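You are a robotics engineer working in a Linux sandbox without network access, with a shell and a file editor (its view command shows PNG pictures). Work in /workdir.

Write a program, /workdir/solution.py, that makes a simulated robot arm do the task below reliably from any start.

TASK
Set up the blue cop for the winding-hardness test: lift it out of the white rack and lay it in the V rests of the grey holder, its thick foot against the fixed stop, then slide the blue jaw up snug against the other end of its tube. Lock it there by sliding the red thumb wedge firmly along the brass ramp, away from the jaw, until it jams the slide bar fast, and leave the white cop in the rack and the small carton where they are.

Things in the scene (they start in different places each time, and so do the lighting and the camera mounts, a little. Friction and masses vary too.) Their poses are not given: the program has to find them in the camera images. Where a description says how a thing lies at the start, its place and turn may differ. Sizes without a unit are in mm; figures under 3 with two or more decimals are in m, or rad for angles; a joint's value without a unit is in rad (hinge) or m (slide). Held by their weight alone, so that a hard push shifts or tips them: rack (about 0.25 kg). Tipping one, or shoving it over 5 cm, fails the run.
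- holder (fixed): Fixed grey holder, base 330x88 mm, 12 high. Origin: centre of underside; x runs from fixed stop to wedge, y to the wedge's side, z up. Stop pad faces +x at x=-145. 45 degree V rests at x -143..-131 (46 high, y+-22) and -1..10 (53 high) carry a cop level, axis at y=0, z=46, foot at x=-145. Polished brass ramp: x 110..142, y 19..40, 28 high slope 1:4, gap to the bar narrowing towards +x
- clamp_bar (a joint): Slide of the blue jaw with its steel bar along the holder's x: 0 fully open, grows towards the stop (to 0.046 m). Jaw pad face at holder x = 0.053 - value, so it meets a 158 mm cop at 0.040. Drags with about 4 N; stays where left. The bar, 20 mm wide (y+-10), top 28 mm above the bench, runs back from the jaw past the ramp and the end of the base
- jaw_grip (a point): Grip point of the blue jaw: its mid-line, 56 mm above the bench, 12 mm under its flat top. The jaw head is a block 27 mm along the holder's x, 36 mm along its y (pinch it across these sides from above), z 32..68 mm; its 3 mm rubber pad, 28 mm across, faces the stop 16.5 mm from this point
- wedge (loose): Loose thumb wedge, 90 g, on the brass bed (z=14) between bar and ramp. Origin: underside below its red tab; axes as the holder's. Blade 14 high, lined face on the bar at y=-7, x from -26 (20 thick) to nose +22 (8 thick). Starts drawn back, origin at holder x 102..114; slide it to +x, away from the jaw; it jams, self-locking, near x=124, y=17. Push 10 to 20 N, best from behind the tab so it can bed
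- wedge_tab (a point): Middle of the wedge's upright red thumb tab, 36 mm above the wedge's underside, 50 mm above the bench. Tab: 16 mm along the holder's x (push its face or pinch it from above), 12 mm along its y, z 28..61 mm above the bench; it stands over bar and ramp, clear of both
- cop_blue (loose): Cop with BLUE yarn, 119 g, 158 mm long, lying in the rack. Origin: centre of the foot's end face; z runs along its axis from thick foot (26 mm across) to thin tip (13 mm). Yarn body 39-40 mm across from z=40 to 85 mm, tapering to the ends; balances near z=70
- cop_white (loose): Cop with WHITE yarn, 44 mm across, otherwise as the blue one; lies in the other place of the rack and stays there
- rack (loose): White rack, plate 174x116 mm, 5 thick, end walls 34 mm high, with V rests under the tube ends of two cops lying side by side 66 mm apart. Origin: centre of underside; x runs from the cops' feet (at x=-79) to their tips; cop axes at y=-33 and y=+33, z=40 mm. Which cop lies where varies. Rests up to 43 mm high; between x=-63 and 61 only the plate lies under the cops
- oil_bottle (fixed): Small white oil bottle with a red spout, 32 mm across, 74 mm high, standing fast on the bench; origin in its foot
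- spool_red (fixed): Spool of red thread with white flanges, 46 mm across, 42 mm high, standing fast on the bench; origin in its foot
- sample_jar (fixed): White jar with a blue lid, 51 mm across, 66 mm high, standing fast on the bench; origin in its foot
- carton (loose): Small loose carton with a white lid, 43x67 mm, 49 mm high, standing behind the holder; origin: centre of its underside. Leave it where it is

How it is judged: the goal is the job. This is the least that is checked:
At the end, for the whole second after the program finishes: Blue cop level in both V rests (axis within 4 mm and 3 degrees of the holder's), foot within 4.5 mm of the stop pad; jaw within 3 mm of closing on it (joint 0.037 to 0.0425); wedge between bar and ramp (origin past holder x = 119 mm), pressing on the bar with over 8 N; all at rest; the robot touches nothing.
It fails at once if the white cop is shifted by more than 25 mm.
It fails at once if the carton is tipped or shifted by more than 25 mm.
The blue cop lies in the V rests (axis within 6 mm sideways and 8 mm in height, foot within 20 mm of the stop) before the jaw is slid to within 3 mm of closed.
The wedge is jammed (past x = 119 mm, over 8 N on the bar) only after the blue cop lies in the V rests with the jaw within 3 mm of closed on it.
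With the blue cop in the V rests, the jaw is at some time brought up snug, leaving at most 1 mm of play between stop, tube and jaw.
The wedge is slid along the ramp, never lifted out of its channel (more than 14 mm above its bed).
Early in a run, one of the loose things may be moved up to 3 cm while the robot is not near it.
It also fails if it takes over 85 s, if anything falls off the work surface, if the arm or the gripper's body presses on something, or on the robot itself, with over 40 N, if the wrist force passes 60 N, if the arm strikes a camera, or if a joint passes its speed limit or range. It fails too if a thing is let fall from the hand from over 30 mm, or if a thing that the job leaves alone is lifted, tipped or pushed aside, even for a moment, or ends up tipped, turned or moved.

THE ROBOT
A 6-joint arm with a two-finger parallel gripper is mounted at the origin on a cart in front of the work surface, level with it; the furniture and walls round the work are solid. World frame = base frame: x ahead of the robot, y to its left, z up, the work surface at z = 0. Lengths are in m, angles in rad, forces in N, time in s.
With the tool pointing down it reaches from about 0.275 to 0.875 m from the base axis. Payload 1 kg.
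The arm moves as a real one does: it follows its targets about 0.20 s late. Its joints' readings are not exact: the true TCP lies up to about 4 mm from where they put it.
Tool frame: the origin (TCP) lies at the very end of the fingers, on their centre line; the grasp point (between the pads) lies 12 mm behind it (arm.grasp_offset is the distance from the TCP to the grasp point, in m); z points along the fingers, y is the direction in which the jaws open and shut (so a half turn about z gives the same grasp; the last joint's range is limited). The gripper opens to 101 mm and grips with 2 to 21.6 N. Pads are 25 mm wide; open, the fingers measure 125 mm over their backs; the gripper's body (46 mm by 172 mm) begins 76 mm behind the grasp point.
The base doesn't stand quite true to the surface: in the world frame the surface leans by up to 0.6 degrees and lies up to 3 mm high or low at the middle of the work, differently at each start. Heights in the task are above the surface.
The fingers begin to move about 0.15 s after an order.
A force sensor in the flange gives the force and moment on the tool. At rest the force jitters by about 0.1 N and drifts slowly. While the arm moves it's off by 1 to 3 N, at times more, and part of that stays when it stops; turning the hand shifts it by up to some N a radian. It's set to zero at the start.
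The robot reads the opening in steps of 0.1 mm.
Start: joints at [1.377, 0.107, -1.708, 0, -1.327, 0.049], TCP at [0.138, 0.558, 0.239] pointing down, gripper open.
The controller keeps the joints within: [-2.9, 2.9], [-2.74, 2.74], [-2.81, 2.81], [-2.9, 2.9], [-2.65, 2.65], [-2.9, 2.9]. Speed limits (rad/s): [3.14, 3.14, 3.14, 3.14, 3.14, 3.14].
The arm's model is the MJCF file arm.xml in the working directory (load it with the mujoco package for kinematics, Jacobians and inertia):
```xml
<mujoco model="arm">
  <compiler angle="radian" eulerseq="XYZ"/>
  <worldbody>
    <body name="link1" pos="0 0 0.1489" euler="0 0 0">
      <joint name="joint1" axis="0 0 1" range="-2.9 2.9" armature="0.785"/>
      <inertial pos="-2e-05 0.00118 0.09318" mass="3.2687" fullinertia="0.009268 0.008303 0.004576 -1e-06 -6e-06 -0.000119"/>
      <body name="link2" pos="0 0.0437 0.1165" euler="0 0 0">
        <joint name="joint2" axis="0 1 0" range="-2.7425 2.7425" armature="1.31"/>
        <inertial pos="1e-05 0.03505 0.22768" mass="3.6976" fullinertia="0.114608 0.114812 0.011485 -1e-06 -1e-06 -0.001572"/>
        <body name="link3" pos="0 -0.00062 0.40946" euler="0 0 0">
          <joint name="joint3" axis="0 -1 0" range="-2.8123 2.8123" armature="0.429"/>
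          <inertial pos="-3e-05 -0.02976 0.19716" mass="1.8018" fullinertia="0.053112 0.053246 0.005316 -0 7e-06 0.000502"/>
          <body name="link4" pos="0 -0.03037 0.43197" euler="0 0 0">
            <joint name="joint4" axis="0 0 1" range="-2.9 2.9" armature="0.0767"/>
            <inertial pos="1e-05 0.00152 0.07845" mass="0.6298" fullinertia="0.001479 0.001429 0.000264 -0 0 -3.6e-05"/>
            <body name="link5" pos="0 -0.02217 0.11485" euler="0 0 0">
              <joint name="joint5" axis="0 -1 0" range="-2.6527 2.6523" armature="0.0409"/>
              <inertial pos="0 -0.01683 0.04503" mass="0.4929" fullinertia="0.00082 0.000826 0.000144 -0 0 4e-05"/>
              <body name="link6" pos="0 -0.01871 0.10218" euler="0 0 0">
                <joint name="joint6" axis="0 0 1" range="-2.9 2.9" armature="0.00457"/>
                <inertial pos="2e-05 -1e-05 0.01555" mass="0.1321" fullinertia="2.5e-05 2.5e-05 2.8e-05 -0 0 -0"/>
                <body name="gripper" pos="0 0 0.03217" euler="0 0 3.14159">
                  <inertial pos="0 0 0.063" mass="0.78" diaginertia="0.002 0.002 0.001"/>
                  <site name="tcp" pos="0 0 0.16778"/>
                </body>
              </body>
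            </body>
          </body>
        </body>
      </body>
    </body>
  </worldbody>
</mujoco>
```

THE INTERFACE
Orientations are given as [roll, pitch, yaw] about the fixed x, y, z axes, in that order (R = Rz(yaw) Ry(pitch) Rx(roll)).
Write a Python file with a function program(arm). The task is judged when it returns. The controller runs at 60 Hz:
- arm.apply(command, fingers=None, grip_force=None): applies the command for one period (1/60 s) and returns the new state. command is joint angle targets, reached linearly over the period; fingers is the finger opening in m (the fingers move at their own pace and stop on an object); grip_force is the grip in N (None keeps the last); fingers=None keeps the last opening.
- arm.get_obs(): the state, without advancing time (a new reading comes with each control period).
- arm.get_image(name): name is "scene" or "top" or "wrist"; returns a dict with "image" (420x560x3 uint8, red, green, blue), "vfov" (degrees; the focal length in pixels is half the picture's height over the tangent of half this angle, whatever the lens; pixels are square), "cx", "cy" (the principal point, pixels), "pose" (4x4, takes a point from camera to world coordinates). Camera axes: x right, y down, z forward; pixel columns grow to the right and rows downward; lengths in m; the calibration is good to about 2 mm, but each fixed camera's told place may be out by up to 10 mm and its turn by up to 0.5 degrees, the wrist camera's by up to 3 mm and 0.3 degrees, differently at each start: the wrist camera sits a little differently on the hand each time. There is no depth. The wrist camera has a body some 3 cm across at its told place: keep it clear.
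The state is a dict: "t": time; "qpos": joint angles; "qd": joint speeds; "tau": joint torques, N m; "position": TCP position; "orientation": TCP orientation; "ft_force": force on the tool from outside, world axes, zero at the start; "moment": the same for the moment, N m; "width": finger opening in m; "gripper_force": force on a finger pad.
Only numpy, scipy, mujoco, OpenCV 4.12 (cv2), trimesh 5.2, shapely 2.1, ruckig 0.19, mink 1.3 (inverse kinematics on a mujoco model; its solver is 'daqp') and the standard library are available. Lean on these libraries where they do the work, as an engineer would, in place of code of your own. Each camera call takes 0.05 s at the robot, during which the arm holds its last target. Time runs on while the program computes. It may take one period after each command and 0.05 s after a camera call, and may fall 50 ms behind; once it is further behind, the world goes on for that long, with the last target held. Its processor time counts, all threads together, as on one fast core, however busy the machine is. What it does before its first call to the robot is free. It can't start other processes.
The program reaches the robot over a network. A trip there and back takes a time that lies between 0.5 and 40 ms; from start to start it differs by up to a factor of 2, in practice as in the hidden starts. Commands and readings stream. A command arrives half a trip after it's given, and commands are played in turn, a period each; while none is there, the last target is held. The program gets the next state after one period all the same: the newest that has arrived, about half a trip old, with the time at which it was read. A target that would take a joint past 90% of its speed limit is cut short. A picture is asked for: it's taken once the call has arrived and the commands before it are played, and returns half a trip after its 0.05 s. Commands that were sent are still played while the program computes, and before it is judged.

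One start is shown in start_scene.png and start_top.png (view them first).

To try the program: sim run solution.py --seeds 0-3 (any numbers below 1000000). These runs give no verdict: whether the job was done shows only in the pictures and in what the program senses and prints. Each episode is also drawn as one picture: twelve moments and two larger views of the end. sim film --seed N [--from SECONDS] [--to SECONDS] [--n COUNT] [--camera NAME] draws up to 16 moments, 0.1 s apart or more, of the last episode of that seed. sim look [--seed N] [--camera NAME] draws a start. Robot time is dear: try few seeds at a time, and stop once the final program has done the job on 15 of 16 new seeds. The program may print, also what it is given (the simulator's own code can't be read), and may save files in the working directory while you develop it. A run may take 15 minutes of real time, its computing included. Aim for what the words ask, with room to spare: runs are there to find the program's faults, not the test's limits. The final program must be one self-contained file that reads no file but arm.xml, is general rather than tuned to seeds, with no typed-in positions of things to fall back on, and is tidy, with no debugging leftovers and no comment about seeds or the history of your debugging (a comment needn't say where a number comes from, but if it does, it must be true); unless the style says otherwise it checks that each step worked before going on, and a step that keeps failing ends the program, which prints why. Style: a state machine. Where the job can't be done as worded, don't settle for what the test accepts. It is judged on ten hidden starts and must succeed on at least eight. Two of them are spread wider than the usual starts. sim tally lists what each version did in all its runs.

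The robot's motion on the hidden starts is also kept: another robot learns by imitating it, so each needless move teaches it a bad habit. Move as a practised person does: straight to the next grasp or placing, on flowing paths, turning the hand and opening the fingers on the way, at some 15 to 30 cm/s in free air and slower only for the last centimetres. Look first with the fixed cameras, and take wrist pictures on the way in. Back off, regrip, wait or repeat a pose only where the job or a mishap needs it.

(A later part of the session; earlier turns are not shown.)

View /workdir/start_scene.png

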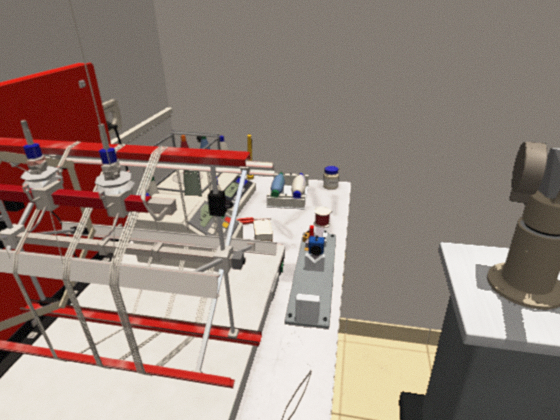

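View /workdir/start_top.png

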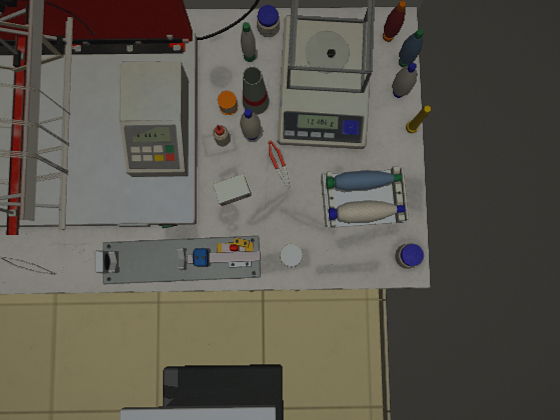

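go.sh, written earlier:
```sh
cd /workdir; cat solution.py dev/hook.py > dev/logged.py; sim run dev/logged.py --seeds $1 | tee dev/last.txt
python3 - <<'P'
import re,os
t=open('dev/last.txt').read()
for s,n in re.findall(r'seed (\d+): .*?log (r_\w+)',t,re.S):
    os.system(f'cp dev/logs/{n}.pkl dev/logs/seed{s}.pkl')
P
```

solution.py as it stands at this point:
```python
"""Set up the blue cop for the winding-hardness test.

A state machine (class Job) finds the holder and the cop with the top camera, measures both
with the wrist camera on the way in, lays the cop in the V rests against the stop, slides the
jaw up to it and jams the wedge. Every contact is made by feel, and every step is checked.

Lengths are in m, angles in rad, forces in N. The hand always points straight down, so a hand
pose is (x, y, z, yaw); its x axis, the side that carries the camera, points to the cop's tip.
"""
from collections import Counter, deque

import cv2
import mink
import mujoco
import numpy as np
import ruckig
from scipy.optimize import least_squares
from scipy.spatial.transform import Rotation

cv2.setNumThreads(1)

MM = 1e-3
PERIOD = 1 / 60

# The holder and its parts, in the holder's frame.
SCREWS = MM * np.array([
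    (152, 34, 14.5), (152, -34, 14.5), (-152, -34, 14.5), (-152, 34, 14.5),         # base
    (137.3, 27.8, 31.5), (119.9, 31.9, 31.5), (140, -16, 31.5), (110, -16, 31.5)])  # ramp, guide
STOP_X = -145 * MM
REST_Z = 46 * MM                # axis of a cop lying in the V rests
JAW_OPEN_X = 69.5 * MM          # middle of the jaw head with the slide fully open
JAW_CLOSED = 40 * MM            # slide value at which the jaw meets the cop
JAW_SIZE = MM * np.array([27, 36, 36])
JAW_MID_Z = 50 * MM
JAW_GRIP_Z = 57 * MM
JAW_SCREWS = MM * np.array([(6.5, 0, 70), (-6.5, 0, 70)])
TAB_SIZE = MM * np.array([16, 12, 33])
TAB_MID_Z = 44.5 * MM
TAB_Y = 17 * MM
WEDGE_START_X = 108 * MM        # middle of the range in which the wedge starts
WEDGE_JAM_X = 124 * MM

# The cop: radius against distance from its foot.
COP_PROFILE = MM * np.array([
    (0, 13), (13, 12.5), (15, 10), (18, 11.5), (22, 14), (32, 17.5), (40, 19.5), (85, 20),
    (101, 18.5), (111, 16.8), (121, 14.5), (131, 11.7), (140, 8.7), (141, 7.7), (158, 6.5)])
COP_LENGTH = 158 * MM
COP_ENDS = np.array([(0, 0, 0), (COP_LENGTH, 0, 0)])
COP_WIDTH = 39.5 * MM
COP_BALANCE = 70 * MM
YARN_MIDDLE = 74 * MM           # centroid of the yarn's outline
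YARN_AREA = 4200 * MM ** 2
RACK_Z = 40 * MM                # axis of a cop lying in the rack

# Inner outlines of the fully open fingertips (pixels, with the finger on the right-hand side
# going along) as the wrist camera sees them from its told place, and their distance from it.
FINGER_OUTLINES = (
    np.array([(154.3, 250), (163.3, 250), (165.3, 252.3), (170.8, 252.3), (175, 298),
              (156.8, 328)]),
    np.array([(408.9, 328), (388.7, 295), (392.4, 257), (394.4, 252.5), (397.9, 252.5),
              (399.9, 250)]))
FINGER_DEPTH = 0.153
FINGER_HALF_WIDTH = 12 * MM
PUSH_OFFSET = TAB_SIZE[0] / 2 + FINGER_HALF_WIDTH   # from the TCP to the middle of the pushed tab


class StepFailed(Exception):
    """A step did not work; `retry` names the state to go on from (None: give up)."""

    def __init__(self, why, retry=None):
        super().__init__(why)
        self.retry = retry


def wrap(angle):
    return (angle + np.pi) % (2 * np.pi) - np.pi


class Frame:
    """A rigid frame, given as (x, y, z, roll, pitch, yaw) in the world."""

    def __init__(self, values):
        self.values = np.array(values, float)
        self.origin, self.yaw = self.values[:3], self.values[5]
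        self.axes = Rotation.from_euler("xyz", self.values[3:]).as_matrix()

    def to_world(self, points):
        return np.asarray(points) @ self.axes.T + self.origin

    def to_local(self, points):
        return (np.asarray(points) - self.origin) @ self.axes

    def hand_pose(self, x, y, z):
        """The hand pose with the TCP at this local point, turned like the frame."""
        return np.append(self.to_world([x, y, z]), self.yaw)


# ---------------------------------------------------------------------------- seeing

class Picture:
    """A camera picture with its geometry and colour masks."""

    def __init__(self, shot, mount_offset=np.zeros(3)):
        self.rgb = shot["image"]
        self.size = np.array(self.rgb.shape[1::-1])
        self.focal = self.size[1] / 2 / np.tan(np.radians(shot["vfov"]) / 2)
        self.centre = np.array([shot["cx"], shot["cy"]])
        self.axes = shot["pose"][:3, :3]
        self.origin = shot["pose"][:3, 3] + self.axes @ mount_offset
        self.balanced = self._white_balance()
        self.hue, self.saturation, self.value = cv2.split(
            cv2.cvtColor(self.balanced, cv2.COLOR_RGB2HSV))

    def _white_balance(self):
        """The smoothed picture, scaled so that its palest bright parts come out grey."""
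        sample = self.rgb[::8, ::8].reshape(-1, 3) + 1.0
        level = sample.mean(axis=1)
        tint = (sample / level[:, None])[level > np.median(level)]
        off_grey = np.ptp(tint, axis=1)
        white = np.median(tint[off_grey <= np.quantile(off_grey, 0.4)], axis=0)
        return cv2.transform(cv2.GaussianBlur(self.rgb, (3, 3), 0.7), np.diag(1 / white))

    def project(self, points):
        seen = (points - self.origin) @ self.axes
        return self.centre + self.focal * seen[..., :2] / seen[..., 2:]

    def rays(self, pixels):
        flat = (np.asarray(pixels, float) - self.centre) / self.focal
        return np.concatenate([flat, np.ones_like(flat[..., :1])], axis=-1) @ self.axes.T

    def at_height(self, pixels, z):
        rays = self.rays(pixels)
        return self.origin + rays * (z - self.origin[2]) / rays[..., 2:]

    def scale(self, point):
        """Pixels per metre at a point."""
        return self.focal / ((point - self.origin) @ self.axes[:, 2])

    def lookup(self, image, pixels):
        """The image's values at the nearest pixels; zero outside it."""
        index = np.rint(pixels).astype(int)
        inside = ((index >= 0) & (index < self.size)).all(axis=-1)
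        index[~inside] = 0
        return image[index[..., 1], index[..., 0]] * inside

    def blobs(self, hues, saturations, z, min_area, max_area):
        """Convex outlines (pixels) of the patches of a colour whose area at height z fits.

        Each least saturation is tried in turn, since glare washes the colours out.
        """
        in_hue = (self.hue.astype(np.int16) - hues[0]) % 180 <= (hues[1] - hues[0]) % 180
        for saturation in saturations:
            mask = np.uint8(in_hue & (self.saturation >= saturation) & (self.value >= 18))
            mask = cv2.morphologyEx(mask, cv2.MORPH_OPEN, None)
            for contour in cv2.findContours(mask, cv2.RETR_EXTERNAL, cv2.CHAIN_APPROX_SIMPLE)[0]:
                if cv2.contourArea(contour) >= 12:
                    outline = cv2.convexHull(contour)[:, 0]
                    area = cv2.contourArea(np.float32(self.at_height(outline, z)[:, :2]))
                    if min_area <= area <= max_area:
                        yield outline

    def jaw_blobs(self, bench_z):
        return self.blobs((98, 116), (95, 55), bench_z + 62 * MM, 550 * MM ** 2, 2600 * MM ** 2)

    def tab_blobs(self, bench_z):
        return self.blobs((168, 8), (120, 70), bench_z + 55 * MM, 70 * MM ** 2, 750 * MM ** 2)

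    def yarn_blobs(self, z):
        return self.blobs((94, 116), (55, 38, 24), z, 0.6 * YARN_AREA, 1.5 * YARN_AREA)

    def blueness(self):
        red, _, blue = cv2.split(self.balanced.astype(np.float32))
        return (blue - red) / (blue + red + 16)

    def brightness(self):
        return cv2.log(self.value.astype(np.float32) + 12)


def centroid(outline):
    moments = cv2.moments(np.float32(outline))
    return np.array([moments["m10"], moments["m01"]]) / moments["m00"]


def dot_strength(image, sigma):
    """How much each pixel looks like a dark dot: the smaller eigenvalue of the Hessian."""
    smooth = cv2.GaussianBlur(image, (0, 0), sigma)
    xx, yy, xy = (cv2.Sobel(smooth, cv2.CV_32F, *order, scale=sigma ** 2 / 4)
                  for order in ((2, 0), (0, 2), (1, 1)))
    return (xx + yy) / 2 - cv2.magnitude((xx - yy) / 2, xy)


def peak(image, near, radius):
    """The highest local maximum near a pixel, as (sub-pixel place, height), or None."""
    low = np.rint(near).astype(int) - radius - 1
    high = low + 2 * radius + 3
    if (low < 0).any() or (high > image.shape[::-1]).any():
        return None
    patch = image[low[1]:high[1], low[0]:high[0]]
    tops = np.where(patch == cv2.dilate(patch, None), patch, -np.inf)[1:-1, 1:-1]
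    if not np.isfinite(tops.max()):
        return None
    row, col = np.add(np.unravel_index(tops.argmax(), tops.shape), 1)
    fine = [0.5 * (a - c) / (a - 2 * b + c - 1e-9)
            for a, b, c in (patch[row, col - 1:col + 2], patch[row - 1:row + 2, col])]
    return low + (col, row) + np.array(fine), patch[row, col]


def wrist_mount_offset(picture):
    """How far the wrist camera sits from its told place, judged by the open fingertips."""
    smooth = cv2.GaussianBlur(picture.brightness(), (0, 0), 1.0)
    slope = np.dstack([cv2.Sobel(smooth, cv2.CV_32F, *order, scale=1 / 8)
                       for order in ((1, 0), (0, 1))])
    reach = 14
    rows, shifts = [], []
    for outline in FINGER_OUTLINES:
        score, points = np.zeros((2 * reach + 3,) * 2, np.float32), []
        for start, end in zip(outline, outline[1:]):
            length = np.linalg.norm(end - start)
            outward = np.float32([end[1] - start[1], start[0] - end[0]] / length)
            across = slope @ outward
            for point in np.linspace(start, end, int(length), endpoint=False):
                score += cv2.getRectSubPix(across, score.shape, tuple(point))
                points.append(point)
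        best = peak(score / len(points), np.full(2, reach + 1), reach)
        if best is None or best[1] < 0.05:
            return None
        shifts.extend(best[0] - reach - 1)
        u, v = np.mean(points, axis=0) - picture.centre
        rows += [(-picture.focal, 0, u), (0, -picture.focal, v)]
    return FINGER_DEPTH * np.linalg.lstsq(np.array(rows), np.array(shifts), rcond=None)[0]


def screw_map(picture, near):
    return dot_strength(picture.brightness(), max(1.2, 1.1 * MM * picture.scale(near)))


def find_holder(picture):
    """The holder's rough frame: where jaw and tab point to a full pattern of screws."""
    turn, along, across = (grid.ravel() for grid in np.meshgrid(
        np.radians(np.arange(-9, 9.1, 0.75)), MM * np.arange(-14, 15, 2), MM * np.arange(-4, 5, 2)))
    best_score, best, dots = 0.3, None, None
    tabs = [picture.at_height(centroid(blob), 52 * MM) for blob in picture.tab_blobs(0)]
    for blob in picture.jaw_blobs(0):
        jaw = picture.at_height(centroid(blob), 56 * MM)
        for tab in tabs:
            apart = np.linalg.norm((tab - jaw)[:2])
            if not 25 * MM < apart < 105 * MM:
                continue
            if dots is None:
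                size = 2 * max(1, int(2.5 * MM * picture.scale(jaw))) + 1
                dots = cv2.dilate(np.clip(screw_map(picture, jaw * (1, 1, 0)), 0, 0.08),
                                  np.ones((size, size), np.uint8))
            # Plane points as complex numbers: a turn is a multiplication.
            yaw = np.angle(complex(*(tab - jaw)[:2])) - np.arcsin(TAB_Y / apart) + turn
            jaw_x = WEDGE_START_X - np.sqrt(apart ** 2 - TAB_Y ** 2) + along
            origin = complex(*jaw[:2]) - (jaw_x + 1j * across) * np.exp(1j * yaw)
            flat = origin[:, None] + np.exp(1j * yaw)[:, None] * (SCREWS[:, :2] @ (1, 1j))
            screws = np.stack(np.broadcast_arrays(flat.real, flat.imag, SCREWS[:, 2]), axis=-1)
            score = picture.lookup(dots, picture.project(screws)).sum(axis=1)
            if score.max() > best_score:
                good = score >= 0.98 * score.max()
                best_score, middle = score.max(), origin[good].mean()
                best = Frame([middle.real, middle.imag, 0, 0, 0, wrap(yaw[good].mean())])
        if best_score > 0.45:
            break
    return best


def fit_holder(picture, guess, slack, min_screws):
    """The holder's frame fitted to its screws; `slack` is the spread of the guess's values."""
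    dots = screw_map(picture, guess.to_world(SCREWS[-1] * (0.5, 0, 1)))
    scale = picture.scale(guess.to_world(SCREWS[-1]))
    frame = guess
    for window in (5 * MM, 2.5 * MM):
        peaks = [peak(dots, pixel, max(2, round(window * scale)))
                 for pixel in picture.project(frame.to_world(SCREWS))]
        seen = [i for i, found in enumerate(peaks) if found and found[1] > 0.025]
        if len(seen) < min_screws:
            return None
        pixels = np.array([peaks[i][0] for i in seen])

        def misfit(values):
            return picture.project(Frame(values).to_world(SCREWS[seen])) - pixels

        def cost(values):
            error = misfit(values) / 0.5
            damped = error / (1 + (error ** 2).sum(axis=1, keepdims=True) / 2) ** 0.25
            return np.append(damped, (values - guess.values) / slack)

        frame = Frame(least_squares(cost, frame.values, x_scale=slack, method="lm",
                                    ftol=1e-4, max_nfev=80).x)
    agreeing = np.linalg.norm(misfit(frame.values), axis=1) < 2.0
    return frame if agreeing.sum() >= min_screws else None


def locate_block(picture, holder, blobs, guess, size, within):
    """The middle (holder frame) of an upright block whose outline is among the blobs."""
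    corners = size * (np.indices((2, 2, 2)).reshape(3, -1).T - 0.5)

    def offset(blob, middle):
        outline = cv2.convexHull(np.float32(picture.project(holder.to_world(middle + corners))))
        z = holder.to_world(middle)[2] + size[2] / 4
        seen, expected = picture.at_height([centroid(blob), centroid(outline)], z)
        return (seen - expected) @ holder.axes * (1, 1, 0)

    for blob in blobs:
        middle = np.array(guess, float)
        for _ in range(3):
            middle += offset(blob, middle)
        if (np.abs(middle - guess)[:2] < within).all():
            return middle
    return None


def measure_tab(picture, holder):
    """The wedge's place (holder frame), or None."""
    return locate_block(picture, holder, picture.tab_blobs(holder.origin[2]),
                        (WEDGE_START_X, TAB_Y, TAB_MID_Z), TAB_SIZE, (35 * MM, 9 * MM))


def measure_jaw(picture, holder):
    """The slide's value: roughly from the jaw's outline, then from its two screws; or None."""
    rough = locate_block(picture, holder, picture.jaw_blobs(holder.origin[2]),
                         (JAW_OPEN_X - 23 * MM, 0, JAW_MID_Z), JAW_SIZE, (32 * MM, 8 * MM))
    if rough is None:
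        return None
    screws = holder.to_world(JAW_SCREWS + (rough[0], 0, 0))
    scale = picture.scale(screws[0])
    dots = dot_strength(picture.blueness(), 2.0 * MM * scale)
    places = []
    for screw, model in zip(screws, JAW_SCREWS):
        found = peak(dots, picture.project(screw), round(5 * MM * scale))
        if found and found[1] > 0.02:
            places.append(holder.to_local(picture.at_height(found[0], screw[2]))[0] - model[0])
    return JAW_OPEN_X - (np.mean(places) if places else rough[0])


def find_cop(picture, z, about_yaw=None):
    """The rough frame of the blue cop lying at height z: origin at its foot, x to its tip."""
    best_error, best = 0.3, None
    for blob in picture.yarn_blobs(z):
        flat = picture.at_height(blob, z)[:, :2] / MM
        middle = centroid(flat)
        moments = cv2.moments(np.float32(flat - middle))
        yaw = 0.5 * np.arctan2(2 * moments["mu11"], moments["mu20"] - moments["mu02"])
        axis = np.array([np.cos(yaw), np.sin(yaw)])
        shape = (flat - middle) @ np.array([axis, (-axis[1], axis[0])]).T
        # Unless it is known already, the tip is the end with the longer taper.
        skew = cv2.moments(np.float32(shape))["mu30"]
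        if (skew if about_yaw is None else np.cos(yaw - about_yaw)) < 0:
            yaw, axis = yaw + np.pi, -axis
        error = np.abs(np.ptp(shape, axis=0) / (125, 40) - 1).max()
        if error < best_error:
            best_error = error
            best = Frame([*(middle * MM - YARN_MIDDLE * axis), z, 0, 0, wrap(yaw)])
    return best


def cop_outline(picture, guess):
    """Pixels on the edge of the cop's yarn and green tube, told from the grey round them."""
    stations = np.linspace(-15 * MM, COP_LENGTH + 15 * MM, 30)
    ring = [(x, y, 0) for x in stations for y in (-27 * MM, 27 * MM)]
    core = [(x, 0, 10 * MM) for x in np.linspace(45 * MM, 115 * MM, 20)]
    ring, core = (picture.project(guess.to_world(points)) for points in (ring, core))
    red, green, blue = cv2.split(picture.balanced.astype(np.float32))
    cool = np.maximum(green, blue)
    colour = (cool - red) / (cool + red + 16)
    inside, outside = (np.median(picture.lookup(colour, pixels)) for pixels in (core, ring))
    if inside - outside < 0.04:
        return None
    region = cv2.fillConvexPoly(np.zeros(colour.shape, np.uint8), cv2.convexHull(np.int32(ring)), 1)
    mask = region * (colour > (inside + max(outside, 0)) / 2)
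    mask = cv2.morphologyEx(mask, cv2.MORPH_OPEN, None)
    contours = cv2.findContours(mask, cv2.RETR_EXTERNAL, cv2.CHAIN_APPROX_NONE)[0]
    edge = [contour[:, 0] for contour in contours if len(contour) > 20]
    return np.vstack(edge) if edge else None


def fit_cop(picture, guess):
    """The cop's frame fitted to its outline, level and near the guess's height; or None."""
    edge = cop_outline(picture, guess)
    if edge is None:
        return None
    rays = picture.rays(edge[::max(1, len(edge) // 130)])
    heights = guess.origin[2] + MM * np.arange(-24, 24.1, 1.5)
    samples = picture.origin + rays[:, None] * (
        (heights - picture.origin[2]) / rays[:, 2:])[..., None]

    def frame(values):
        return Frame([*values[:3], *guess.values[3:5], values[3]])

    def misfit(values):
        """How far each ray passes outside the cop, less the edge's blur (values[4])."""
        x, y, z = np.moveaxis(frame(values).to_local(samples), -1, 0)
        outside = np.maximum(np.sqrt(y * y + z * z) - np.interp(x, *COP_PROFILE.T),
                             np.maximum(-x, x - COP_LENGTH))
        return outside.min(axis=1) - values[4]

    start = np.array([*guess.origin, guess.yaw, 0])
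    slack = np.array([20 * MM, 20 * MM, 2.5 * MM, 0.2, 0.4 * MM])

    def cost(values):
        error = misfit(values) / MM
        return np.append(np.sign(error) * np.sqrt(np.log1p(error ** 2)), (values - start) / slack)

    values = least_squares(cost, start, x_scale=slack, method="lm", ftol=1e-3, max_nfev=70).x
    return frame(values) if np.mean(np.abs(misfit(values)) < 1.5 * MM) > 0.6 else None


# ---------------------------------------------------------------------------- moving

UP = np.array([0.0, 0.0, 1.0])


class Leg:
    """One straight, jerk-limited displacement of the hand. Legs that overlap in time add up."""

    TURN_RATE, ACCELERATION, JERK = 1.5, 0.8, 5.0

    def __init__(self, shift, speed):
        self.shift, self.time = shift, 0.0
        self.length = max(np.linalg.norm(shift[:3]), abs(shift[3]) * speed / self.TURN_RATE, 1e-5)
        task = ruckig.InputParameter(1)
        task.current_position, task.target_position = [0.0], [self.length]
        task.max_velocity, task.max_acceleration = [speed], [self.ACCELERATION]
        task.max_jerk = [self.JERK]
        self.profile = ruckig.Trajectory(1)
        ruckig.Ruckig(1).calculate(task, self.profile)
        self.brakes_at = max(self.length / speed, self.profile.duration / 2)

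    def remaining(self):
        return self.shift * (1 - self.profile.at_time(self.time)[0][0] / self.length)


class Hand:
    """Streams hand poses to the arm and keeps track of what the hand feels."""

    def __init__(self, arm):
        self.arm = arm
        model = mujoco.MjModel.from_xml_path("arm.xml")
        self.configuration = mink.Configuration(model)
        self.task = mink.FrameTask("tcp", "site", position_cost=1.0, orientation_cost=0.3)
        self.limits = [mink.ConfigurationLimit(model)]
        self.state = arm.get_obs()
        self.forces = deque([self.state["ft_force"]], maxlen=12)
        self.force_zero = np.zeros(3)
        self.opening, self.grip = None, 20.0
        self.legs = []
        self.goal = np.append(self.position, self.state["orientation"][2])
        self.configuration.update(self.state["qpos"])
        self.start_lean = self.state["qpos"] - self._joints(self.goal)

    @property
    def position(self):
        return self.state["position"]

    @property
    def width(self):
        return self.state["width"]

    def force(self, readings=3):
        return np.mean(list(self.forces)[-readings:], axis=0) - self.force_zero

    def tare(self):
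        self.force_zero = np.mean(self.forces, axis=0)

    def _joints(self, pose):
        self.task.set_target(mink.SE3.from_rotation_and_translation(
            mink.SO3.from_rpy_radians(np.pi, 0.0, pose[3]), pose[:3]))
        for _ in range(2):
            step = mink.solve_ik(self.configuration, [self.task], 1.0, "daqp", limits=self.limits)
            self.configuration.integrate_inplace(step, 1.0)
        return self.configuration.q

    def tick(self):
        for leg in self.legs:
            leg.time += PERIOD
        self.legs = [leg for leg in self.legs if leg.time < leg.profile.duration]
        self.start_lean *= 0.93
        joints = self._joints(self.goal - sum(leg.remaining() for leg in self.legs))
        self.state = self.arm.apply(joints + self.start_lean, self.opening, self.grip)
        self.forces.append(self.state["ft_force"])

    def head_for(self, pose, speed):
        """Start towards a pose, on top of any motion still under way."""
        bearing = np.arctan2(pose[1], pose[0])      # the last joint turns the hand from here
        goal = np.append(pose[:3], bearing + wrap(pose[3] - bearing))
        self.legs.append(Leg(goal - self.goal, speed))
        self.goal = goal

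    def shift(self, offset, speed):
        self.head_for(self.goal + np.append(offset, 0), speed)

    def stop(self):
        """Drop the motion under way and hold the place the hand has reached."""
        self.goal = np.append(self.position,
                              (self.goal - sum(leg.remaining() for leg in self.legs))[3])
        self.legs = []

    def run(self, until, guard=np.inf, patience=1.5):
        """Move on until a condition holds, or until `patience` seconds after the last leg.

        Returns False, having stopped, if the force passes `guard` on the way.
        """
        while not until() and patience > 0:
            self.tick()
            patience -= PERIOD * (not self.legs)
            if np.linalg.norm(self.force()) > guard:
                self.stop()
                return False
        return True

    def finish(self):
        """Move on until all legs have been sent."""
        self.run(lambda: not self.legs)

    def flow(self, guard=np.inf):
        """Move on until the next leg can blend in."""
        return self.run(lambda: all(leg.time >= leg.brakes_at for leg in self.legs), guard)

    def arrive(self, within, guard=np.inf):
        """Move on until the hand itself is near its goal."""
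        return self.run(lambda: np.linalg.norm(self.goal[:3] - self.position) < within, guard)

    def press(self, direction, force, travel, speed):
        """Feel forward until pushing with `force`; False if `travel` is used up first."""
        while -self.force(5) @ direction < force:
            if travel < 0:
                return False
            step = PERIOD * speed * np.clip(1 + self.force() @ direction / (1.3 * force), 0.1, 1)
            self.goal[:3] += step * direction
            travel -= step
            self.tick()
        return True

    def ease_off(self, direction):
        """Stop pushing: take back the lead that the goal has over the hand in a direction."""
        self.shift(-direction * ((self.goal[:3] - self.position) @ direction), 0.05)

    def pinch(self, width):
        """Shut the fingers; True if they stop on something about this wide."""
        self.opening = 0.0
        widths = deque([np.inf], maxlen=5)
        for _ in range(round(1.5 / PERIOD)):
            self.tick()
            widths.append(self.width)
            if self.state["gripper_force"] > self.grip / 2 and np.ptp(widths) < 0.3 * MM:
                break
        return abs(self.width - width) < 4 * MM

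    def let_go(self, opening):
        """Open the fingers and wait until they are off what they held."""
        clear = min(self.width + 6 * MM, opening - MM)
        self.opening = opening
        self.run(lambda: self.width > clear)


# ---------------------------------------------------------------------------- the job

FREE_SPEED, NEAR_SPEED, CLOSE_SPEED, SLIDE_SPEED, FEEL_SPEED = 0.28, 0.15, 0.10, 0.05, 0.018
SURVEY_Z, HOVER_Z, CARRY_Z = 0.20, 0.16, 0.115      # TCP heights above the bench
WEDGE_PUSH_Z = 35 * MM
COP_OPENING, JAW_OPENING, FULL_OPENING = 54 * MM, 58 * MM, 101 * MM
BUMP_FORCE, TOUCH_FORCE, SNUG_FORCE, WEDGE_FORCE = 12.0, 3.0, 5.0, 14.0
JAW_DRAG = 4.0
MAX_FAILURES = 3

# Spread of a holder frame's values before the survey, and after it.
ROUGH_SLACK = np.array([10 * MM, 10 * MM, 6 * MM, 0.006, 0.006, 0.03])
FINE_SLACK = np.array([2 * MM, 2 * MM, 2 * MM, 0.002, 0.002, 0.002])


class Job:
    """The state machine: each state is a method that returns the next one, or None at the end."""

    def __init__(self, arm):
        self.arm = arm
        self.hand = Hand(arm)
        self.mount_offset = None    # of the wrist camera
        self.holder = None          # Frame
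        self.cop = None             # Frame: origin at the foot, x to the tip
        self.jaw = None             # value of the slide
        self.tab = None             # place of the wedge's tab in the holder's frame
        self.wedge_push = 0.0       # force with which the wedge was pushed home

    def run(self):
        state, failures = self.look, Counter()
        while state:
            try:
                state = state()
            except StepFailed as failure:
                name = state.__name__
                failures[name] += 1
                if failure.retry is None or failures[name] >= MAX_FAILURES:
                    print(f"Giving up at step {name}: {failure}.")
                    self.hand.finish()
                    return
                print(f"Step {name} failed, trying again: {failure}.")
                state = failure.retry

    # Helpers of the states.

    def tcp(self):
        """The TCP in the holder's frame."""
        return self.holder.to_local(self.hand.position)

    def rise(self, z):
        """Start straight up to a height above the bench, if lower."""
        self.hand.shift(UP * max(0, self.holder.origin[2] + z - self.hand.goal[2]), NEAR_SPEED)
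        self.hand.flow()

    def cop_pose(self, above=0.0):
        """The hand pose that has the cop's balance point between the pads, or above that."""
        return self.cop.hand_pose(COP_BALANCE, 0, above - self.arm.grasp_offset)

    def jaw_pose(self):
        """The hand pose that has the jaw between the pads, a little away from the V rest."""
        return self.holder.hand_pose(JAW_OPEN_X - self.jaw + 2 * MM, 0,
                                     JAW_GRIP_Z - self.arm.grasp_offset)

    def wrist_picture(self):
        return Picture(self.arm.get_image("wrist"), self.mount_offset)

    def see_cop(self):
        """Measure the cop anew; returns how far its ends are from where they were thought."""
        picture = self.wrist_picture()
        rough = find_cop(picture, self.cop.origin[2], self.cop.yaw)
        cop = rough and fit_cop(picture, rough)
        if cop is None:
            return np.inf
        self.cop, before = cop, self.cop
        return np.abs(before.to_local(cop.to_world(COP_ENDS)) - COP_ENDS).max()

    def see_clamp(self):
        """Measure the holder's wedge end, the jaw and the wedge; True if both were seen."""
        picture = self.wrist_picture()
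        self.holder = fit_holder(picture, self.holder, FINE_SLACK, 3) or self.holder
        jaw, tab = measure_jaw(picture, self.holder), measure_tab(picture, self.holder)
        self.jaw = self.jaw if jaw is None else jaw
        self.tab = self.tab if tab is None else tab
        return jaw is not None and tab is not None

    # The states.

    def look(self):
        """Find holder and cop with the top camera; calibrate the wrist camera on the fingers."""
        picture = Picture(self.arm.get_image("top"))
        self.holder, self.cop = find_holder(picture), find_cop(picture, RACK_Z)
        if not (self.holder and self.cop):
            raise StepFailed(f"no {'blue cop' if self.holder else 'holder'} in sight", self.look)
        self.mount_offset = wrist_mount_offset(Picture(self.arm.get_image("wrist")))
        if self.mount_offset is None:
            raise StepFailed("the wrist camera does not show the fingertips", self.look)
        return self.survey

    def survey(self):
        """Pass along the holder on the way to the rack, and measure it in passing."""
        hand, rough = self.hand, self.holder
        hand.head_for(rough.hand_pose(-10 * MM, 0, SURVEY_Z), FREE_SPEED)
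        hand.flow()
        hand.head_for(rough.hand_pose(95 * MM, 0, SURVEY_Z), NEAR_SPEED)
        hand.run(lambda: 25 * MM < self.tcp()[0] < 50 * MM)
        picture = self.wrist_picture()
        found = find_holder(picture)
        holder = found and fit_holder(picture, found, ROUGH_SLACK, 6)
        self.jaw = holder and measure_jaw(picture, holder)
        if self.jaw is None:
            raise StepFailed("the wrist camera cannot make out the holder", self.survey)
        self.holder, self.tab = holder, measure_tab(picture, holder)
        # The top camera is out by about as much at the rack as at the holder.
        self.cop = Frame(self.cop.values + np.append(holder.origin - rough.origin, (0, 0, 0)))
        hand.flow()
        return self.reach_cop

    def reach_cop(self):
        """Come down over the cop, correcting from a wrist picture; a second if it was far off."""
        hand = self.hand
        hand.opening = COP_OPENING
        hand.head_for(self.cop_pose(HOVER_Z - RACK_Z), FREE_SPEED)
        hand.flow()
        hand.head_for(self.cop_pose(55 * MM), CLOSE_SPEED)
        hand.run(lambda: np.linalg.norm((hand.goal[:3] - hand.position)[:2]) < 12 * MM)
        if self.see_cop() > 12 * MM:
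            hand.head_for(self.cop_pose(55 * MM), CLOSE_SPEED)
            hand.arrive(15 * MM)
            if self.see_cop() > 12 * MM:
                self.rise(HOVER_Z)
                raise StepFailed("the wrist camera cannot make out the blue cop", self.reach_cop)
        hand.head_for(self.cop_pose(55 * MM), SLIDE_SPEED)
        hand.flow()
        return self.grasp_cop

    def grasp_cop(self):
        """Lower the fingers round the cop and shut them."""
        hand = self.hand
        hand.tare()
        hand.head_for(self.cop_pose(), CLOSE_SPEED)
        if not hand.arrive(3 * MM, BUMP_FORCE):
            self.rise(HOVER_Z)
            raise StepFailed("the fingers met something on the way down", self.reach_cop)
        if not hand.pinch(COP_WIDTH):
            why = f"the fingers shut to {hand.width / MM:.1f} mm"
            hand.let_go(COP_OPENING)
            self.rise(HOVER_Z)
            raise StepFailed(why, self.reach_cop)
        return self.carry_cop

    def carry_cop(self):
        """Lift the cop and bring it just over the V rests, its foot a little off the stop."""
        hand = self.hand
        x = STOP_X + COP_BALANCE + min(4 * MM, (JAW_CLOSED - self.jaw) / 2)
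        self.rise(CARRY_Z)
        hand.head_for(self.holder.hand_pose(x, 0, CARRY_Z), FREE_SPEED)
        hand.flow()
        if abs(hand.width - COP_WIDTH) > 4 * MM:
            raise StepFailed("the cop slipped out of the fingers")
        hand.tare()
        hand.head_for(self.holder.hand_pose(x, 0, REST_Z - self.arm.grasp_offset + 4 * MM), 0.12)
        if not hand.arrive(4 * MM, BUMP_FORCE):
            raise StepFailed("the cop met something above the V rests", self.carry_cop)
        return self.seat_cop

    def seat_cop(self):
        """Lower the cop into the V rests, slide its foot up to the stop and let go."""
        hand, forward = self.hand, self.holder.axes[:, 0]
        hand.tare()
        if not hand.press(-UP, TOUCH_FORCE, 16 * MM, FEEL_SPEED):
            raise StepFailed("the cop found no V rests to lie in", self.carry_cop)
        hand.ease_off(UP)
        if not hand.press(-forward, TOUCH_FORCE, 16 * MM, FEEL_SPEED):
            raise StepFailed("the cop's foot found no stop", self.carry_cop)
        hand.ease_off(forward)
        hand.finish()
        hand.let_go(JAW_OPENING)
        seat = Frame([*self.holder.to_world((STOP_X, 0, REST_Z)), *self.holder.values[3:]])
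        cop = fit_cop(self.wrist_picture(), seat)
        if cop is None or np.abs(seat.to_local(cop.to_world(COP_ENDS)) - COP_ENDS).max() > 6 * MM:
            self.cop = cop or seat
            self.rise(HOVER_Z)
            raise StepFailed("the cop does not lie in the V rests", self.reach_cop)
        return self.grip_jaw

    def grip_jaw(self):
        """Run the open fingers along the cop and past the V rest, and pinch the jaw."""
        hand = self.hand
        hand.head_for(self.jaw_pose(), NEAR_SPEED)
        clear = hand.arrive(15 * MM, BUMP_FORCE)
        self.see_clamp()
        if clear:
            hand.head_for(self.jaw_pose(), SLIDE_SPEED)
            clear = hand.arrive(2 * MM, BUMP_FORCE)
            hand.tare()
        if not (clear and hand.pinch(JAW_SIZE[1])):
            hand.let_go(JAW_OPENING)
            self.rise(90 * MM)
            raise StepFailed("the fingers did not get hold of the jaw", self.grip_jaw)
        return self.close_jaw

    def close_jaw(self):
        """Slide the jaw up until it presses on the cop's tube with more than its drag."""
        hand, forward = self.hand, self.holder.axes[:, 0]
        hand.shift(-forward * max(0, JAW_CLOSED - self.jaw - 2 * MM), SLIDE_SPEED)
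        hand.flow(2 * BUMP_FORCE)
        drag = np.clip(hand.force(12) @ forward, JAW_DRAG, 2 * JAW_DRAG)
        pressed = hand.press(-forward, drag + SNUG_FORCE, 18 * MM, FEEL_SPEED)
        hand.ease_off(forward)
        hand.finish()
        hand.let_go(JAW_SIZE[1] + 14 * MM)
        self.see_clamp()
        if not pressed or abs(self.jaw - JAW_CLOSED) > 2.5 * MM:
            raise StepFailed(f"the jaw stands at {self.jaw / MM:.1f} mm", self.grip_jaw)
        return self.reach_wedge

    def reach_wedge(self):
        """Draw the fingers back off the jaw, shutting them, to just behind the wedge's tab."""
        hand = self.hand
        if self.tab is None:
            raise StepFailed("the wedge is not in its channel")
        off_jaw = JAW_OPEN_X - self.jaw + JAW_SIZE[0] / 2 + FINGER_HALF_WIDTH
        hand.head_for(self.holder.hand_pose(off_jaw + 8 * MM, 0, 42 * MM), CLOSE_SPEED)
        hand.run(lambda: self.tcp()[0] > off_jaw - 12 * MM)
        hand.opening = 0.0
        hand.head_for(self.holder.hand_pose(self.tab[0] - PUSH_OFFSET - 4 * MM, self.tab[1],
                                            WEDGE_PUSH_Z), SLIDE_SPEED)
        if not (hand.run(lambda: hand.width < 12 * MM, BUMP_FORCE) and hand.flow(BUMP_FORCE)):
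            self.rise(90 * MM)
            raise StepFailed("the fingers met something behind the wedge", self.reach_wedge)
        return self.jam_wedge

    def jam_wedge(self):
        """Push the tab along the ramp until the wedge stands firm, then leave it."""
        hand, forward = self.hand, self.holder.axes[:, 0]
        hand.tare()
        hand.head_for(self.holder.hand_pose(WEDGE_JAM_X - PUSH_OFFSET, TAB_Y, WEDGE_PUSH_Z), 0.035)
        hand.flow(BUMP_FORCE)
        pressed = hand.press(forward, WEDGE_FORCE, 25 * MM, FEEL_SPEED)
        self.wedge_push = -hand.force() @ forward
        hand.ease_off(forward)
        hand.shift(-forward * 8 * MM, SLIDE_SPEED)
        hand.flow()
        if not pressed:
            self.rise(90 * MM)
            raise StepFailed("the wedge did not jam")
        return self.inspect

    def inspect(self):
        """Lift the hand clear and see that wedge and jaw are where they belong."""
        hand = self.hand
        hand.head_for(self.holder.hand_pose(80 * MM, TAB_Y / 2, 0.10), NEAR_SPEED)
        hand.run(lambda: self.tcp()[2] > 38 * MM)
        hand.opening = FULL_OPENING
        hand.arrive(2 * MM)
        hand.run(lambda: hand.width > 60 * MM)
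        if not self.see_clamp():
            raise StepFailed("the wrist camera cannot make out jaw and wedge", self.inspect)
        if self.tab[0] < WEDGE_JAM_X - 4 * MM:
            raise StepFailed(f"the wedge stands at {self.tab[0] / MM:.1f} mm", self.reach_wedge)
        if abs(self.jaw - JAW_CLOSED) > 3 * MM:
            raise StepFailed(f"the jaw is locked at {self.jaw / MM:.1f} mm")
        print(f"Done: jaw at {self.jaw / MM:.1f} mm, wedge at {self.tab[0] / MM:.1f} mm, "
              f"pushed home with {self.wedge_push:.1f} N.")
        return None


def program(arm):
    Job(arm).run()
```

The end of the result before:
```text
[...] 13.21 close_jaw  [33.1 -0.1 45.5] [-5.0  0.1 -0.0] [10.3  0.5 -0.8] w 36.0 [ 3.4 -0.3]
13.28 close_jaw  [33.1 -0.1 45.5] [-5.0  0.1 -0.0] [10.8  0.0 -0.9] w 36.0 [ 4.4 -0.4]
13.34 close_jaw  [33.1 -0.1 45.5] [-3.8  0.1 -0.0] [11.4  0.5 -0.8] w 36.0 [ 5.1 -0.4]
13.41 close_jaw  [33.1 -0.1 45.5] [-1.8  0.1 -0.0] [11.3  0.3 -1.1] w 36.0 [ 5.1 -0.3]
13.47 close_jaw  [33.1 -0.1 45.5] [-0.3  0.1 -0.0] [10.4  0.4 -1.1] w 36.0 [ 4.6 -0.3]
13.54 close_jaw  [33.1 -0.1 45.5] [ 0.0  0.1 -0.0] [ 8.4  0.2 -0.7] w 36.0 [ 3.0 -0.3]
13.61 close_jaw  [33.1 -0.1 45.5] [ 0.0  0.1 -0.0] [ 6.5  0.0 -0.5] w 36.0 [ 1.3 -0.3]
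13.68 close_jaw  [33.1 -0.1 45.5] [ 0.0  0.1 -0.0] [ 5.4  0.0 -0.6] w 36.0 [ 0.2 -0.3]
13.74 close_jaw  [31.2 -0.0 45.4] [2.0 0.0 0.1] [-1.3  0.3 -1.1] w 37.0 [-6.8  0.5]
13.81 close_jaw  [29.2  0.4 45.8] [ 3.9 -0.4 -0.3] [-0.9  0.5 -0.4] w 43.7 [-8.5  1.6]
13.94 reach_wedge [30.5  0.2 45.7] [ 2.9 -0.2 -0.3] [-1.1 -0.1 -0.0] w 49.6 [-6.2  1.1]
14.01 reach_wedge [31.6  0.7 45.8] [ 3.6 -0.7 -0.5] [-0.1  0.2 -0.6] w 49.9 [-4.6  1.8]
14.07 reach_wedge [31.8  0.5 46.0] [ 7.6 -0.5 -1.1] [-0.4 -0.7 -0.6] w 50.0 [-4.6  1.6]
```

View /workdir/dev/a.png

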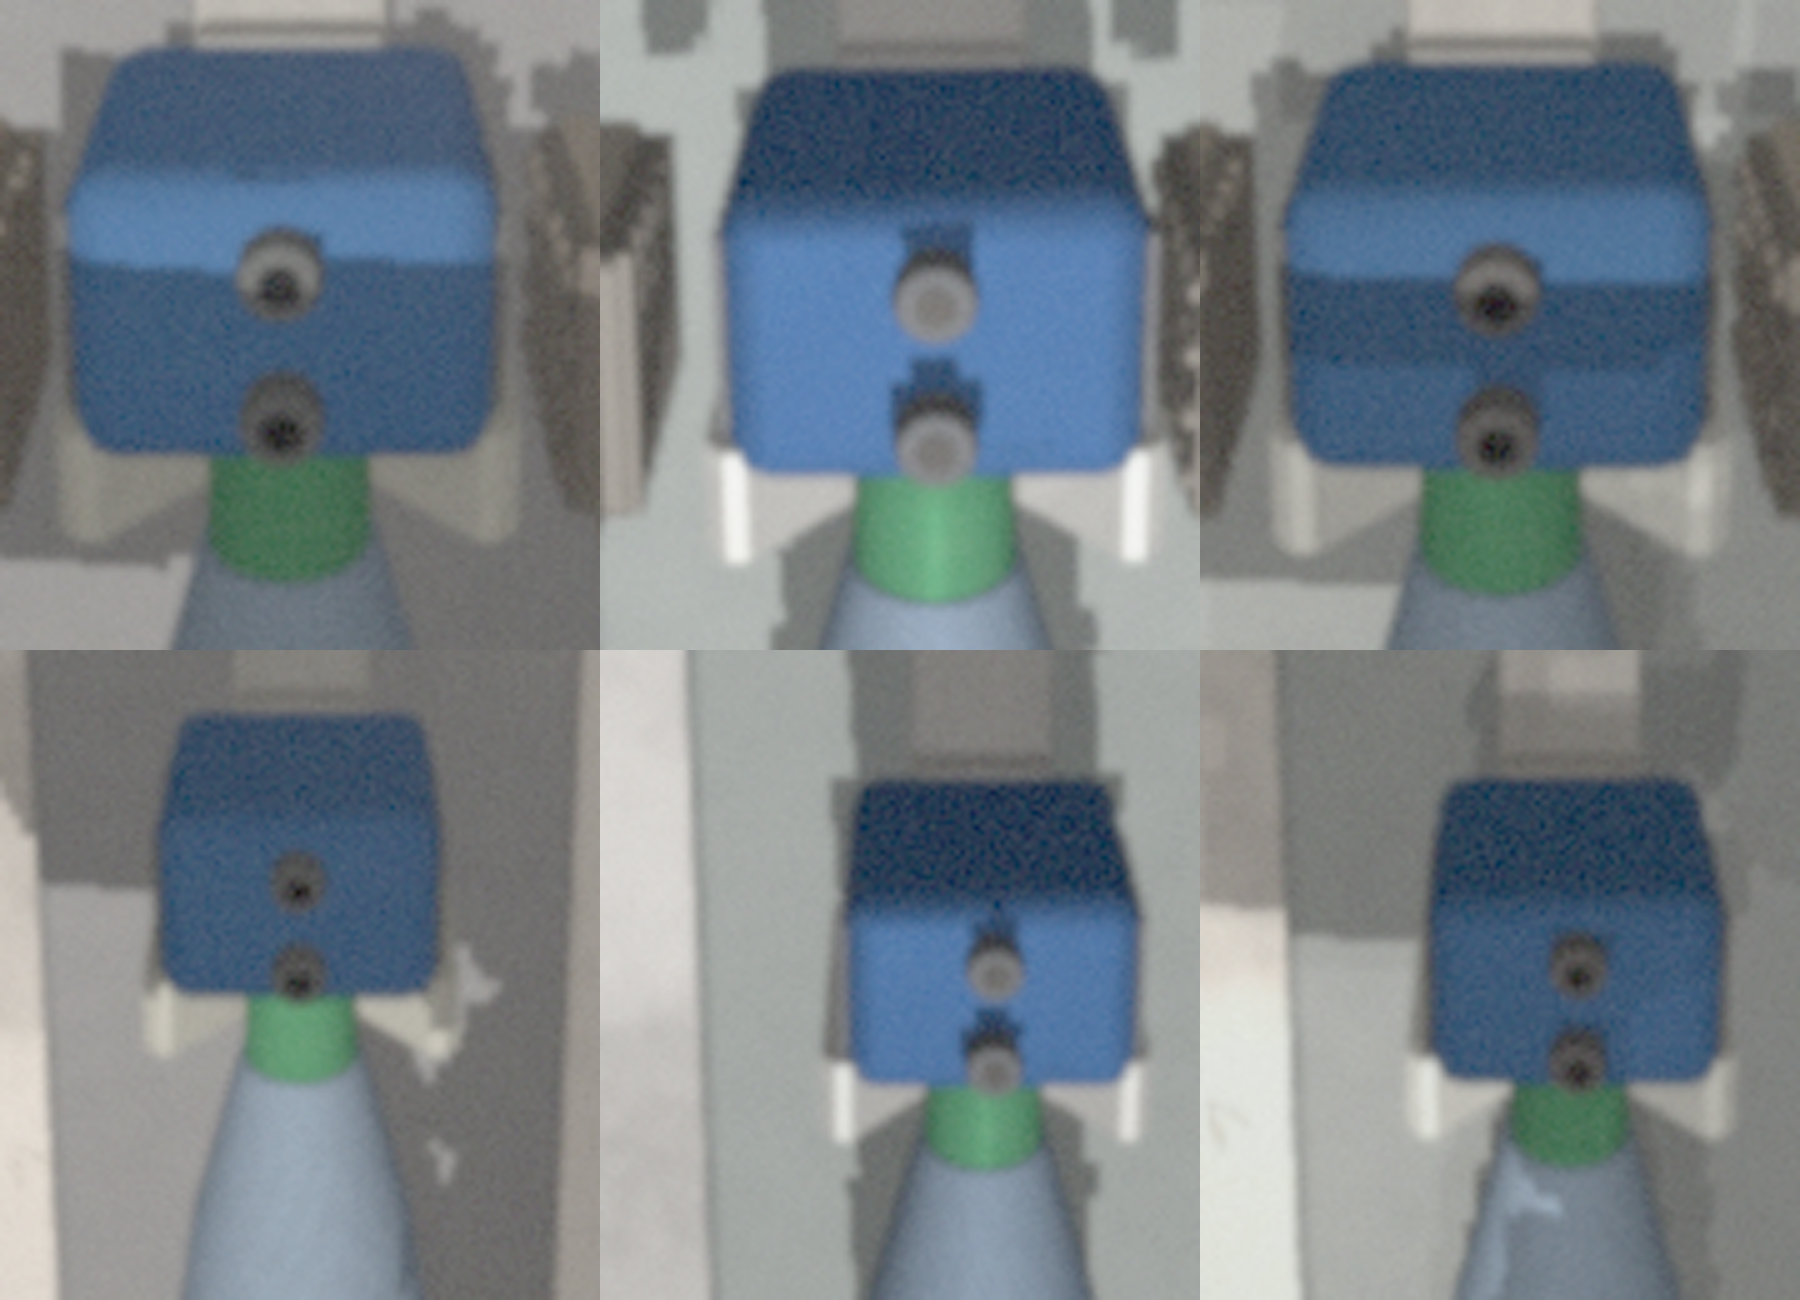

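```bash
cd /workdir; python3 - <<'E'
s=open('solution.py').read()
def rep(a,b):
    global s
    assert s.count(a)==1,(s.count(a),a); s=s.replace(a,b)
a=s.index("    def press(self"); b=s.index("    def pinch(self")
s=s[:a]+'''    def press(self, direction, force, travel, speed, friction=0.0):
        """Feel forward until pushing with `force`; False if `travel` is used up first.

        `friction` is the share of the downward load that sliding is taken to cost.
        """
        against = -direction - friction * UP
        while self.force(5) @ against < force:
            if travel < 0:
                return False
            step = PERIOD * speed * np.clip(1 - self.force() @ against / (1.3 * force), 0.1, 1)
            self.goal[:3] += step * direction
            travel -= step
            self.tick()
        return True

    def ease_off(self, direction, extra=0.0):
        """Stop pushing: take back the lead that the goal has over the hand in a direction."""
        self.shift(-direction * ((self.goal[:3] - self.position) @ direction + extra), 0.05)

'''+s[b:]
rep("REST_Z - self.arm.grasp_offset + 4 * MM), 0.12)","REST_Z - self.arm.grasp_offset + 5 * MM), 0.12)")
rep("if not hand.arrive(4 * MM, BUMP_FORCE):\n            raise StepFailed(\"the cop met","if not hand.arrive(6 * MM, BUMP_FORCE):\n            raise StepFailed(\"the cop met")
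rep("hand.press(-UP, TOUCH_FORCE, 16 * MM, FEEL_SPEED)","hand.press(-UP, TOUCH_FORCE, 16 * MM, TOUCH_SPEED)")
rep("hand.press(-forward, TOUCH_FORCE, 16 * MM, FEEL_SPEED)","hand.press(-forward, TOUCH_FORCE, 16 * MM, TOUCH_SPEED, friction=0.4)")
rep("hand.ease_off(UP)","hand.ease_off(-UP, 0.3 * MM)")
rep("""            raise StepFailed("the cop's foot found no stop", self.carry_cop)
        hand.ease_off(forward)""","""            raise StepFailed("the cop's foot found no stop", self.carry_cop)
        hand.ease_off(-forward)""")
rep("""18 * MM, FEEL_SPEED)
        hand.ease_off(forward)""","""18 * MM, PRESS_SPEED)
        hand.ease_off(-forward, 1.5 * MM)""")
rep("25 * MM, FEEL_SPEED)","25 * MM, PRESS_SPEED)")
rep("FREE_SPEED, NEAR_SPEED, CLOSE_SPEED, SLIDE_SPEED, FEEL_SPEED = 0.28, 0.15, 0.10, 0.05, 0.018\n","FREE_SPEED, NEAR_SPEED, CLOSE_SPEED = 0.28, 0.15, 0.10\nSLIDE_SPEED, PRESS_SPEED, TOUCH_SPEED = 0.05, 0.018, 0.012\n")
rep("COP_ENDS).max() > 6 * MM:\n            self.cop = cop or seat","COP_ENDS).max() > 7 * MM:\n            self.cop = cop or seat")
rep("TOUCH_FORCE, SNUG_FORCE, WEDGE_FORCE = 12.0, 3.0,","TOUCH_FORCE, SNUG_FORCE, WEDGE_FORCE = 12.0, 2.5,")
open('solution.py','w').write(s)
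E
bash dev/go.sh 11,13,18,28 2>&1 | grep -v drawn; python3 dev/an.py 11 13 18 28
```

```text
seed 11: ran (20.38 s)
  peaks (forces smoothed over 0.04 s; joint_speed as a share of its limit): {'wrist_N': 16.15, 'joint_speed': 0.29}
  printed:
    Done: jaw at 37.3 mm, wedge at 127.1 mm, pushed home with 14.2 N.
    log r_21267_3585
seed 13: ran (23.57 s, 0.05 s of it while the program computed)
  peaks (forces smoothed over 0.04 s; joint_speed as a share of its limit): {'wrist_N': 15.8, 'joint_speed': 0.32}
  printed:
    Step close_jaw failed, trying again: the jaw stands at 36.9 mm.
    Done: jaw at 38.4 mm, wedge at 127.0 mm, pushed home with 14.2 N.
    log r_21274_3584
seed 18: ran (19.37 s)
  peaks (forces smoothed over 0.04 s; joint_speed as a share of its limit): {'wrist_N': 15.38, 'joint_speed': 0.39}
  printed:
    Done: jaw at 37.2 mm, wedge at 126.9 mm, pushed home with 14.2 N.
    log r_21265_3588
seed 28: ran (20.93 s, 0.05 s of it while the program computed)
  peaks (forces smoothed over 0.04 s; joint_speed as a share of its limit): {'wrist_N': 15.33, 'joint_speed': 0.31}
  printed:
    Giving up at step inspect: the jaw is locked at 36.6 mm.
    log r_21265_3590
4 run
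== seed 11 [-0.7 -2.2 -1.8]
  survey     [-0.0 -0.0  0.0] [   -3.7     0.4    -4.4 -1648.1] jaw 4.5 tab [113.7  17.8]
  cop z-40 over holder plane -1.5 corr [-3.1  1.9 -0.0  0.0  0.0  3.3]
  seat [-1.9  0.6  2.0 -1.9  1.0  2.0]
  grip_jaw   [-1.3  0.8  4.5] [    0.7     0.6    -5.1 -1647.8] jaw 2.5 tab [115.0  16.8]
  close_jaw  [-2.1  1.1  5.0] [    1.2     0.3    -5.1 -1646.3] jaw 37.7 tab [113.8  16.9]
  inspect    [-2.2  0.2  5.0] [    1.2     0.3    -5.2 -1646.6] jaw 37.3 tab [127.1  16.6]
  seat tcp [-77.1  -0.3  34.3] Fmax [6.3 2.1 8.2] Fmin [-1.4 -3.2 -0.7]
  jaw tcp 67.5 -> 32.0 travel 35.5 Fmax [11.5 -0.5  1.2] Fmin [-0.5 -2.5 -0.9]
  wedge tcp at 3N 102.4 max 103.7 Fmax [0.6 0.3 6.1] Fmin [-14.9  -2.6  -0.5]
== seed 13 [-1.3 -0.7  1.0]
  survey     [-0.0  0.0 -0.0] [    4.3    -2.5    -1.0 -1608.6] jaw 2.2 tab [113.4  17.9]
  cop z-40 over holder plane -0.6 corr [ 0.0  2.1 -0.5  0.0  0.0  2.5]
  seat [-1.3  1.0 -0.6 -1.3  1.2 -0.6]
  grip_jaw   [-0.0  0.0 -0.0] [    4.3    -2.5    -1.0 -1608.6] jaw 2.2 tab [113.5  18.2]
  close_jaw  [-1.2  0.7  3.5] [    7.8    -2.9    -1.2 -1609.2] jaw 36.9 tab [113.1  17.0]
  grip_jaw   [-2.8 -0.1 -6.4] [   -1.9    -2.8     0.0 -1610.4] jaw 40.6 tab [115.6  19.3]
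  close_jaw  [-2.8 -0.2 -6.8] [   -2.4    -2.7     0.0 -1610.8] jaw 41.2 tab [115.8  19.6]
  inspect    [-2.1  0.9 -1.1] [    3.2    -2.9    -1.0 -1611.3] jaw 38.4 tab [127.0  16.5]
  seat tcp [-75.3   0.7  36.6] Fmax [6.4 2.7 8.3] Fmin [-0.3 -2.8 -0.5]
  jaw tcp 69.0 -> 28.1 travel 40.9 Fmax [10.8  4.4  2.0] Fmin [-0.8  0.4 -3.5]
  wedge tcp at 3N 103.2 max 103.9 Fmax [0.9 0.8 2.7] Fmin [-15.2  -0.8  -1.0]
== seed 18 [-0.2 -2.4  1.3]
  survey     [-0.0 -0.0 -0.0] [    3.7     2.2    -3.0 -1641.4] jaw 31.9 tab [109.6  17.4]
  cop z-40 over holder plane -1.1 corr [-0.7 -1.2  0.2  0.0  0.0 -4.4]
  seat [-0.5 -0.5  0.5 -0.5  0.2  0.5]
  grip_jaw   [-1.0  0.1  3.0] [    6.7     2.1    -3.4 -1640.3] jaw 30.0 tab [109.0  17.0]
  close_jaw  [-1.5  0.3  2.2] [    5.9     2.3    -2.9 -1639.5] jaw 37.6 tab [109.5  16.9]
  inspect    [-1.4  0.1  2.6] [    6.3     2.3    -2.9 -1639.3] jaw 37.2 tab [126.9  16.5]
  seat tcp [-75.2  -0.6  35.4] Fmax [6.7 0.4 6.2] Fmin [-0.4 -2.8 -0.2]
  jaw tcp 40.5 -> 33.0 travel 7.4 Fmax [11.4  0.7  1.3] Fmin [-0.6 -1.9 -0.8]
  wedge tcp at 3N 102.9 max 104.5 Fmax [0.2 1.1 3.7] Fmin [-15.0  -2.9  -1.0]
== seed 28 [ 1.5  1.5 -0.6]
  survey     [-0.0 -0.0 -0.0] [    4.1    -1.3    -1.8 -1538.2] jaw 15.9 tab [109.7  17.5]
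  cop z-40 over holder plane -0.5 corr [-5.1  2.4  0.1  0.0  0.0 -3.9]
  seat [-1.4  0.9 -0.2 -1.4  0.9 -0.2]
  grip_jaw   [-1.6  0.4  4.2] [    8.3    -1.2    -1.9 -1538.3] jaw 13.2 tab [110.4  16.7]
  close_jaw  [-0.9  0.2  3.6] [    7.7    -1.2    -1.9 -1538.4] jaw 38.3 tab [109.0  17.2]
  inspect    [-1.2  0.1  4.4] [    8.4    -1.3    -2.1 -1538.9] jaw 36.6 tab [126.9  16.1]
  seat tcp [-76.2   0.1  35.1] Fmax [6.2 2.3 6.7] Fmin [-0.4 -2.1 -0.1]
  jaw tcp 56.6 -> 32.1 travel 24.5 Fmax [11.8 -0.1  0.7] Fmin [-0.5 -2.5 -1.9]
  wedge tcp at 3N 102.9 max 104.3 Fmax [0.1 1.0 5.0] Fmin [-14.9  -2.2  -0.8]
```

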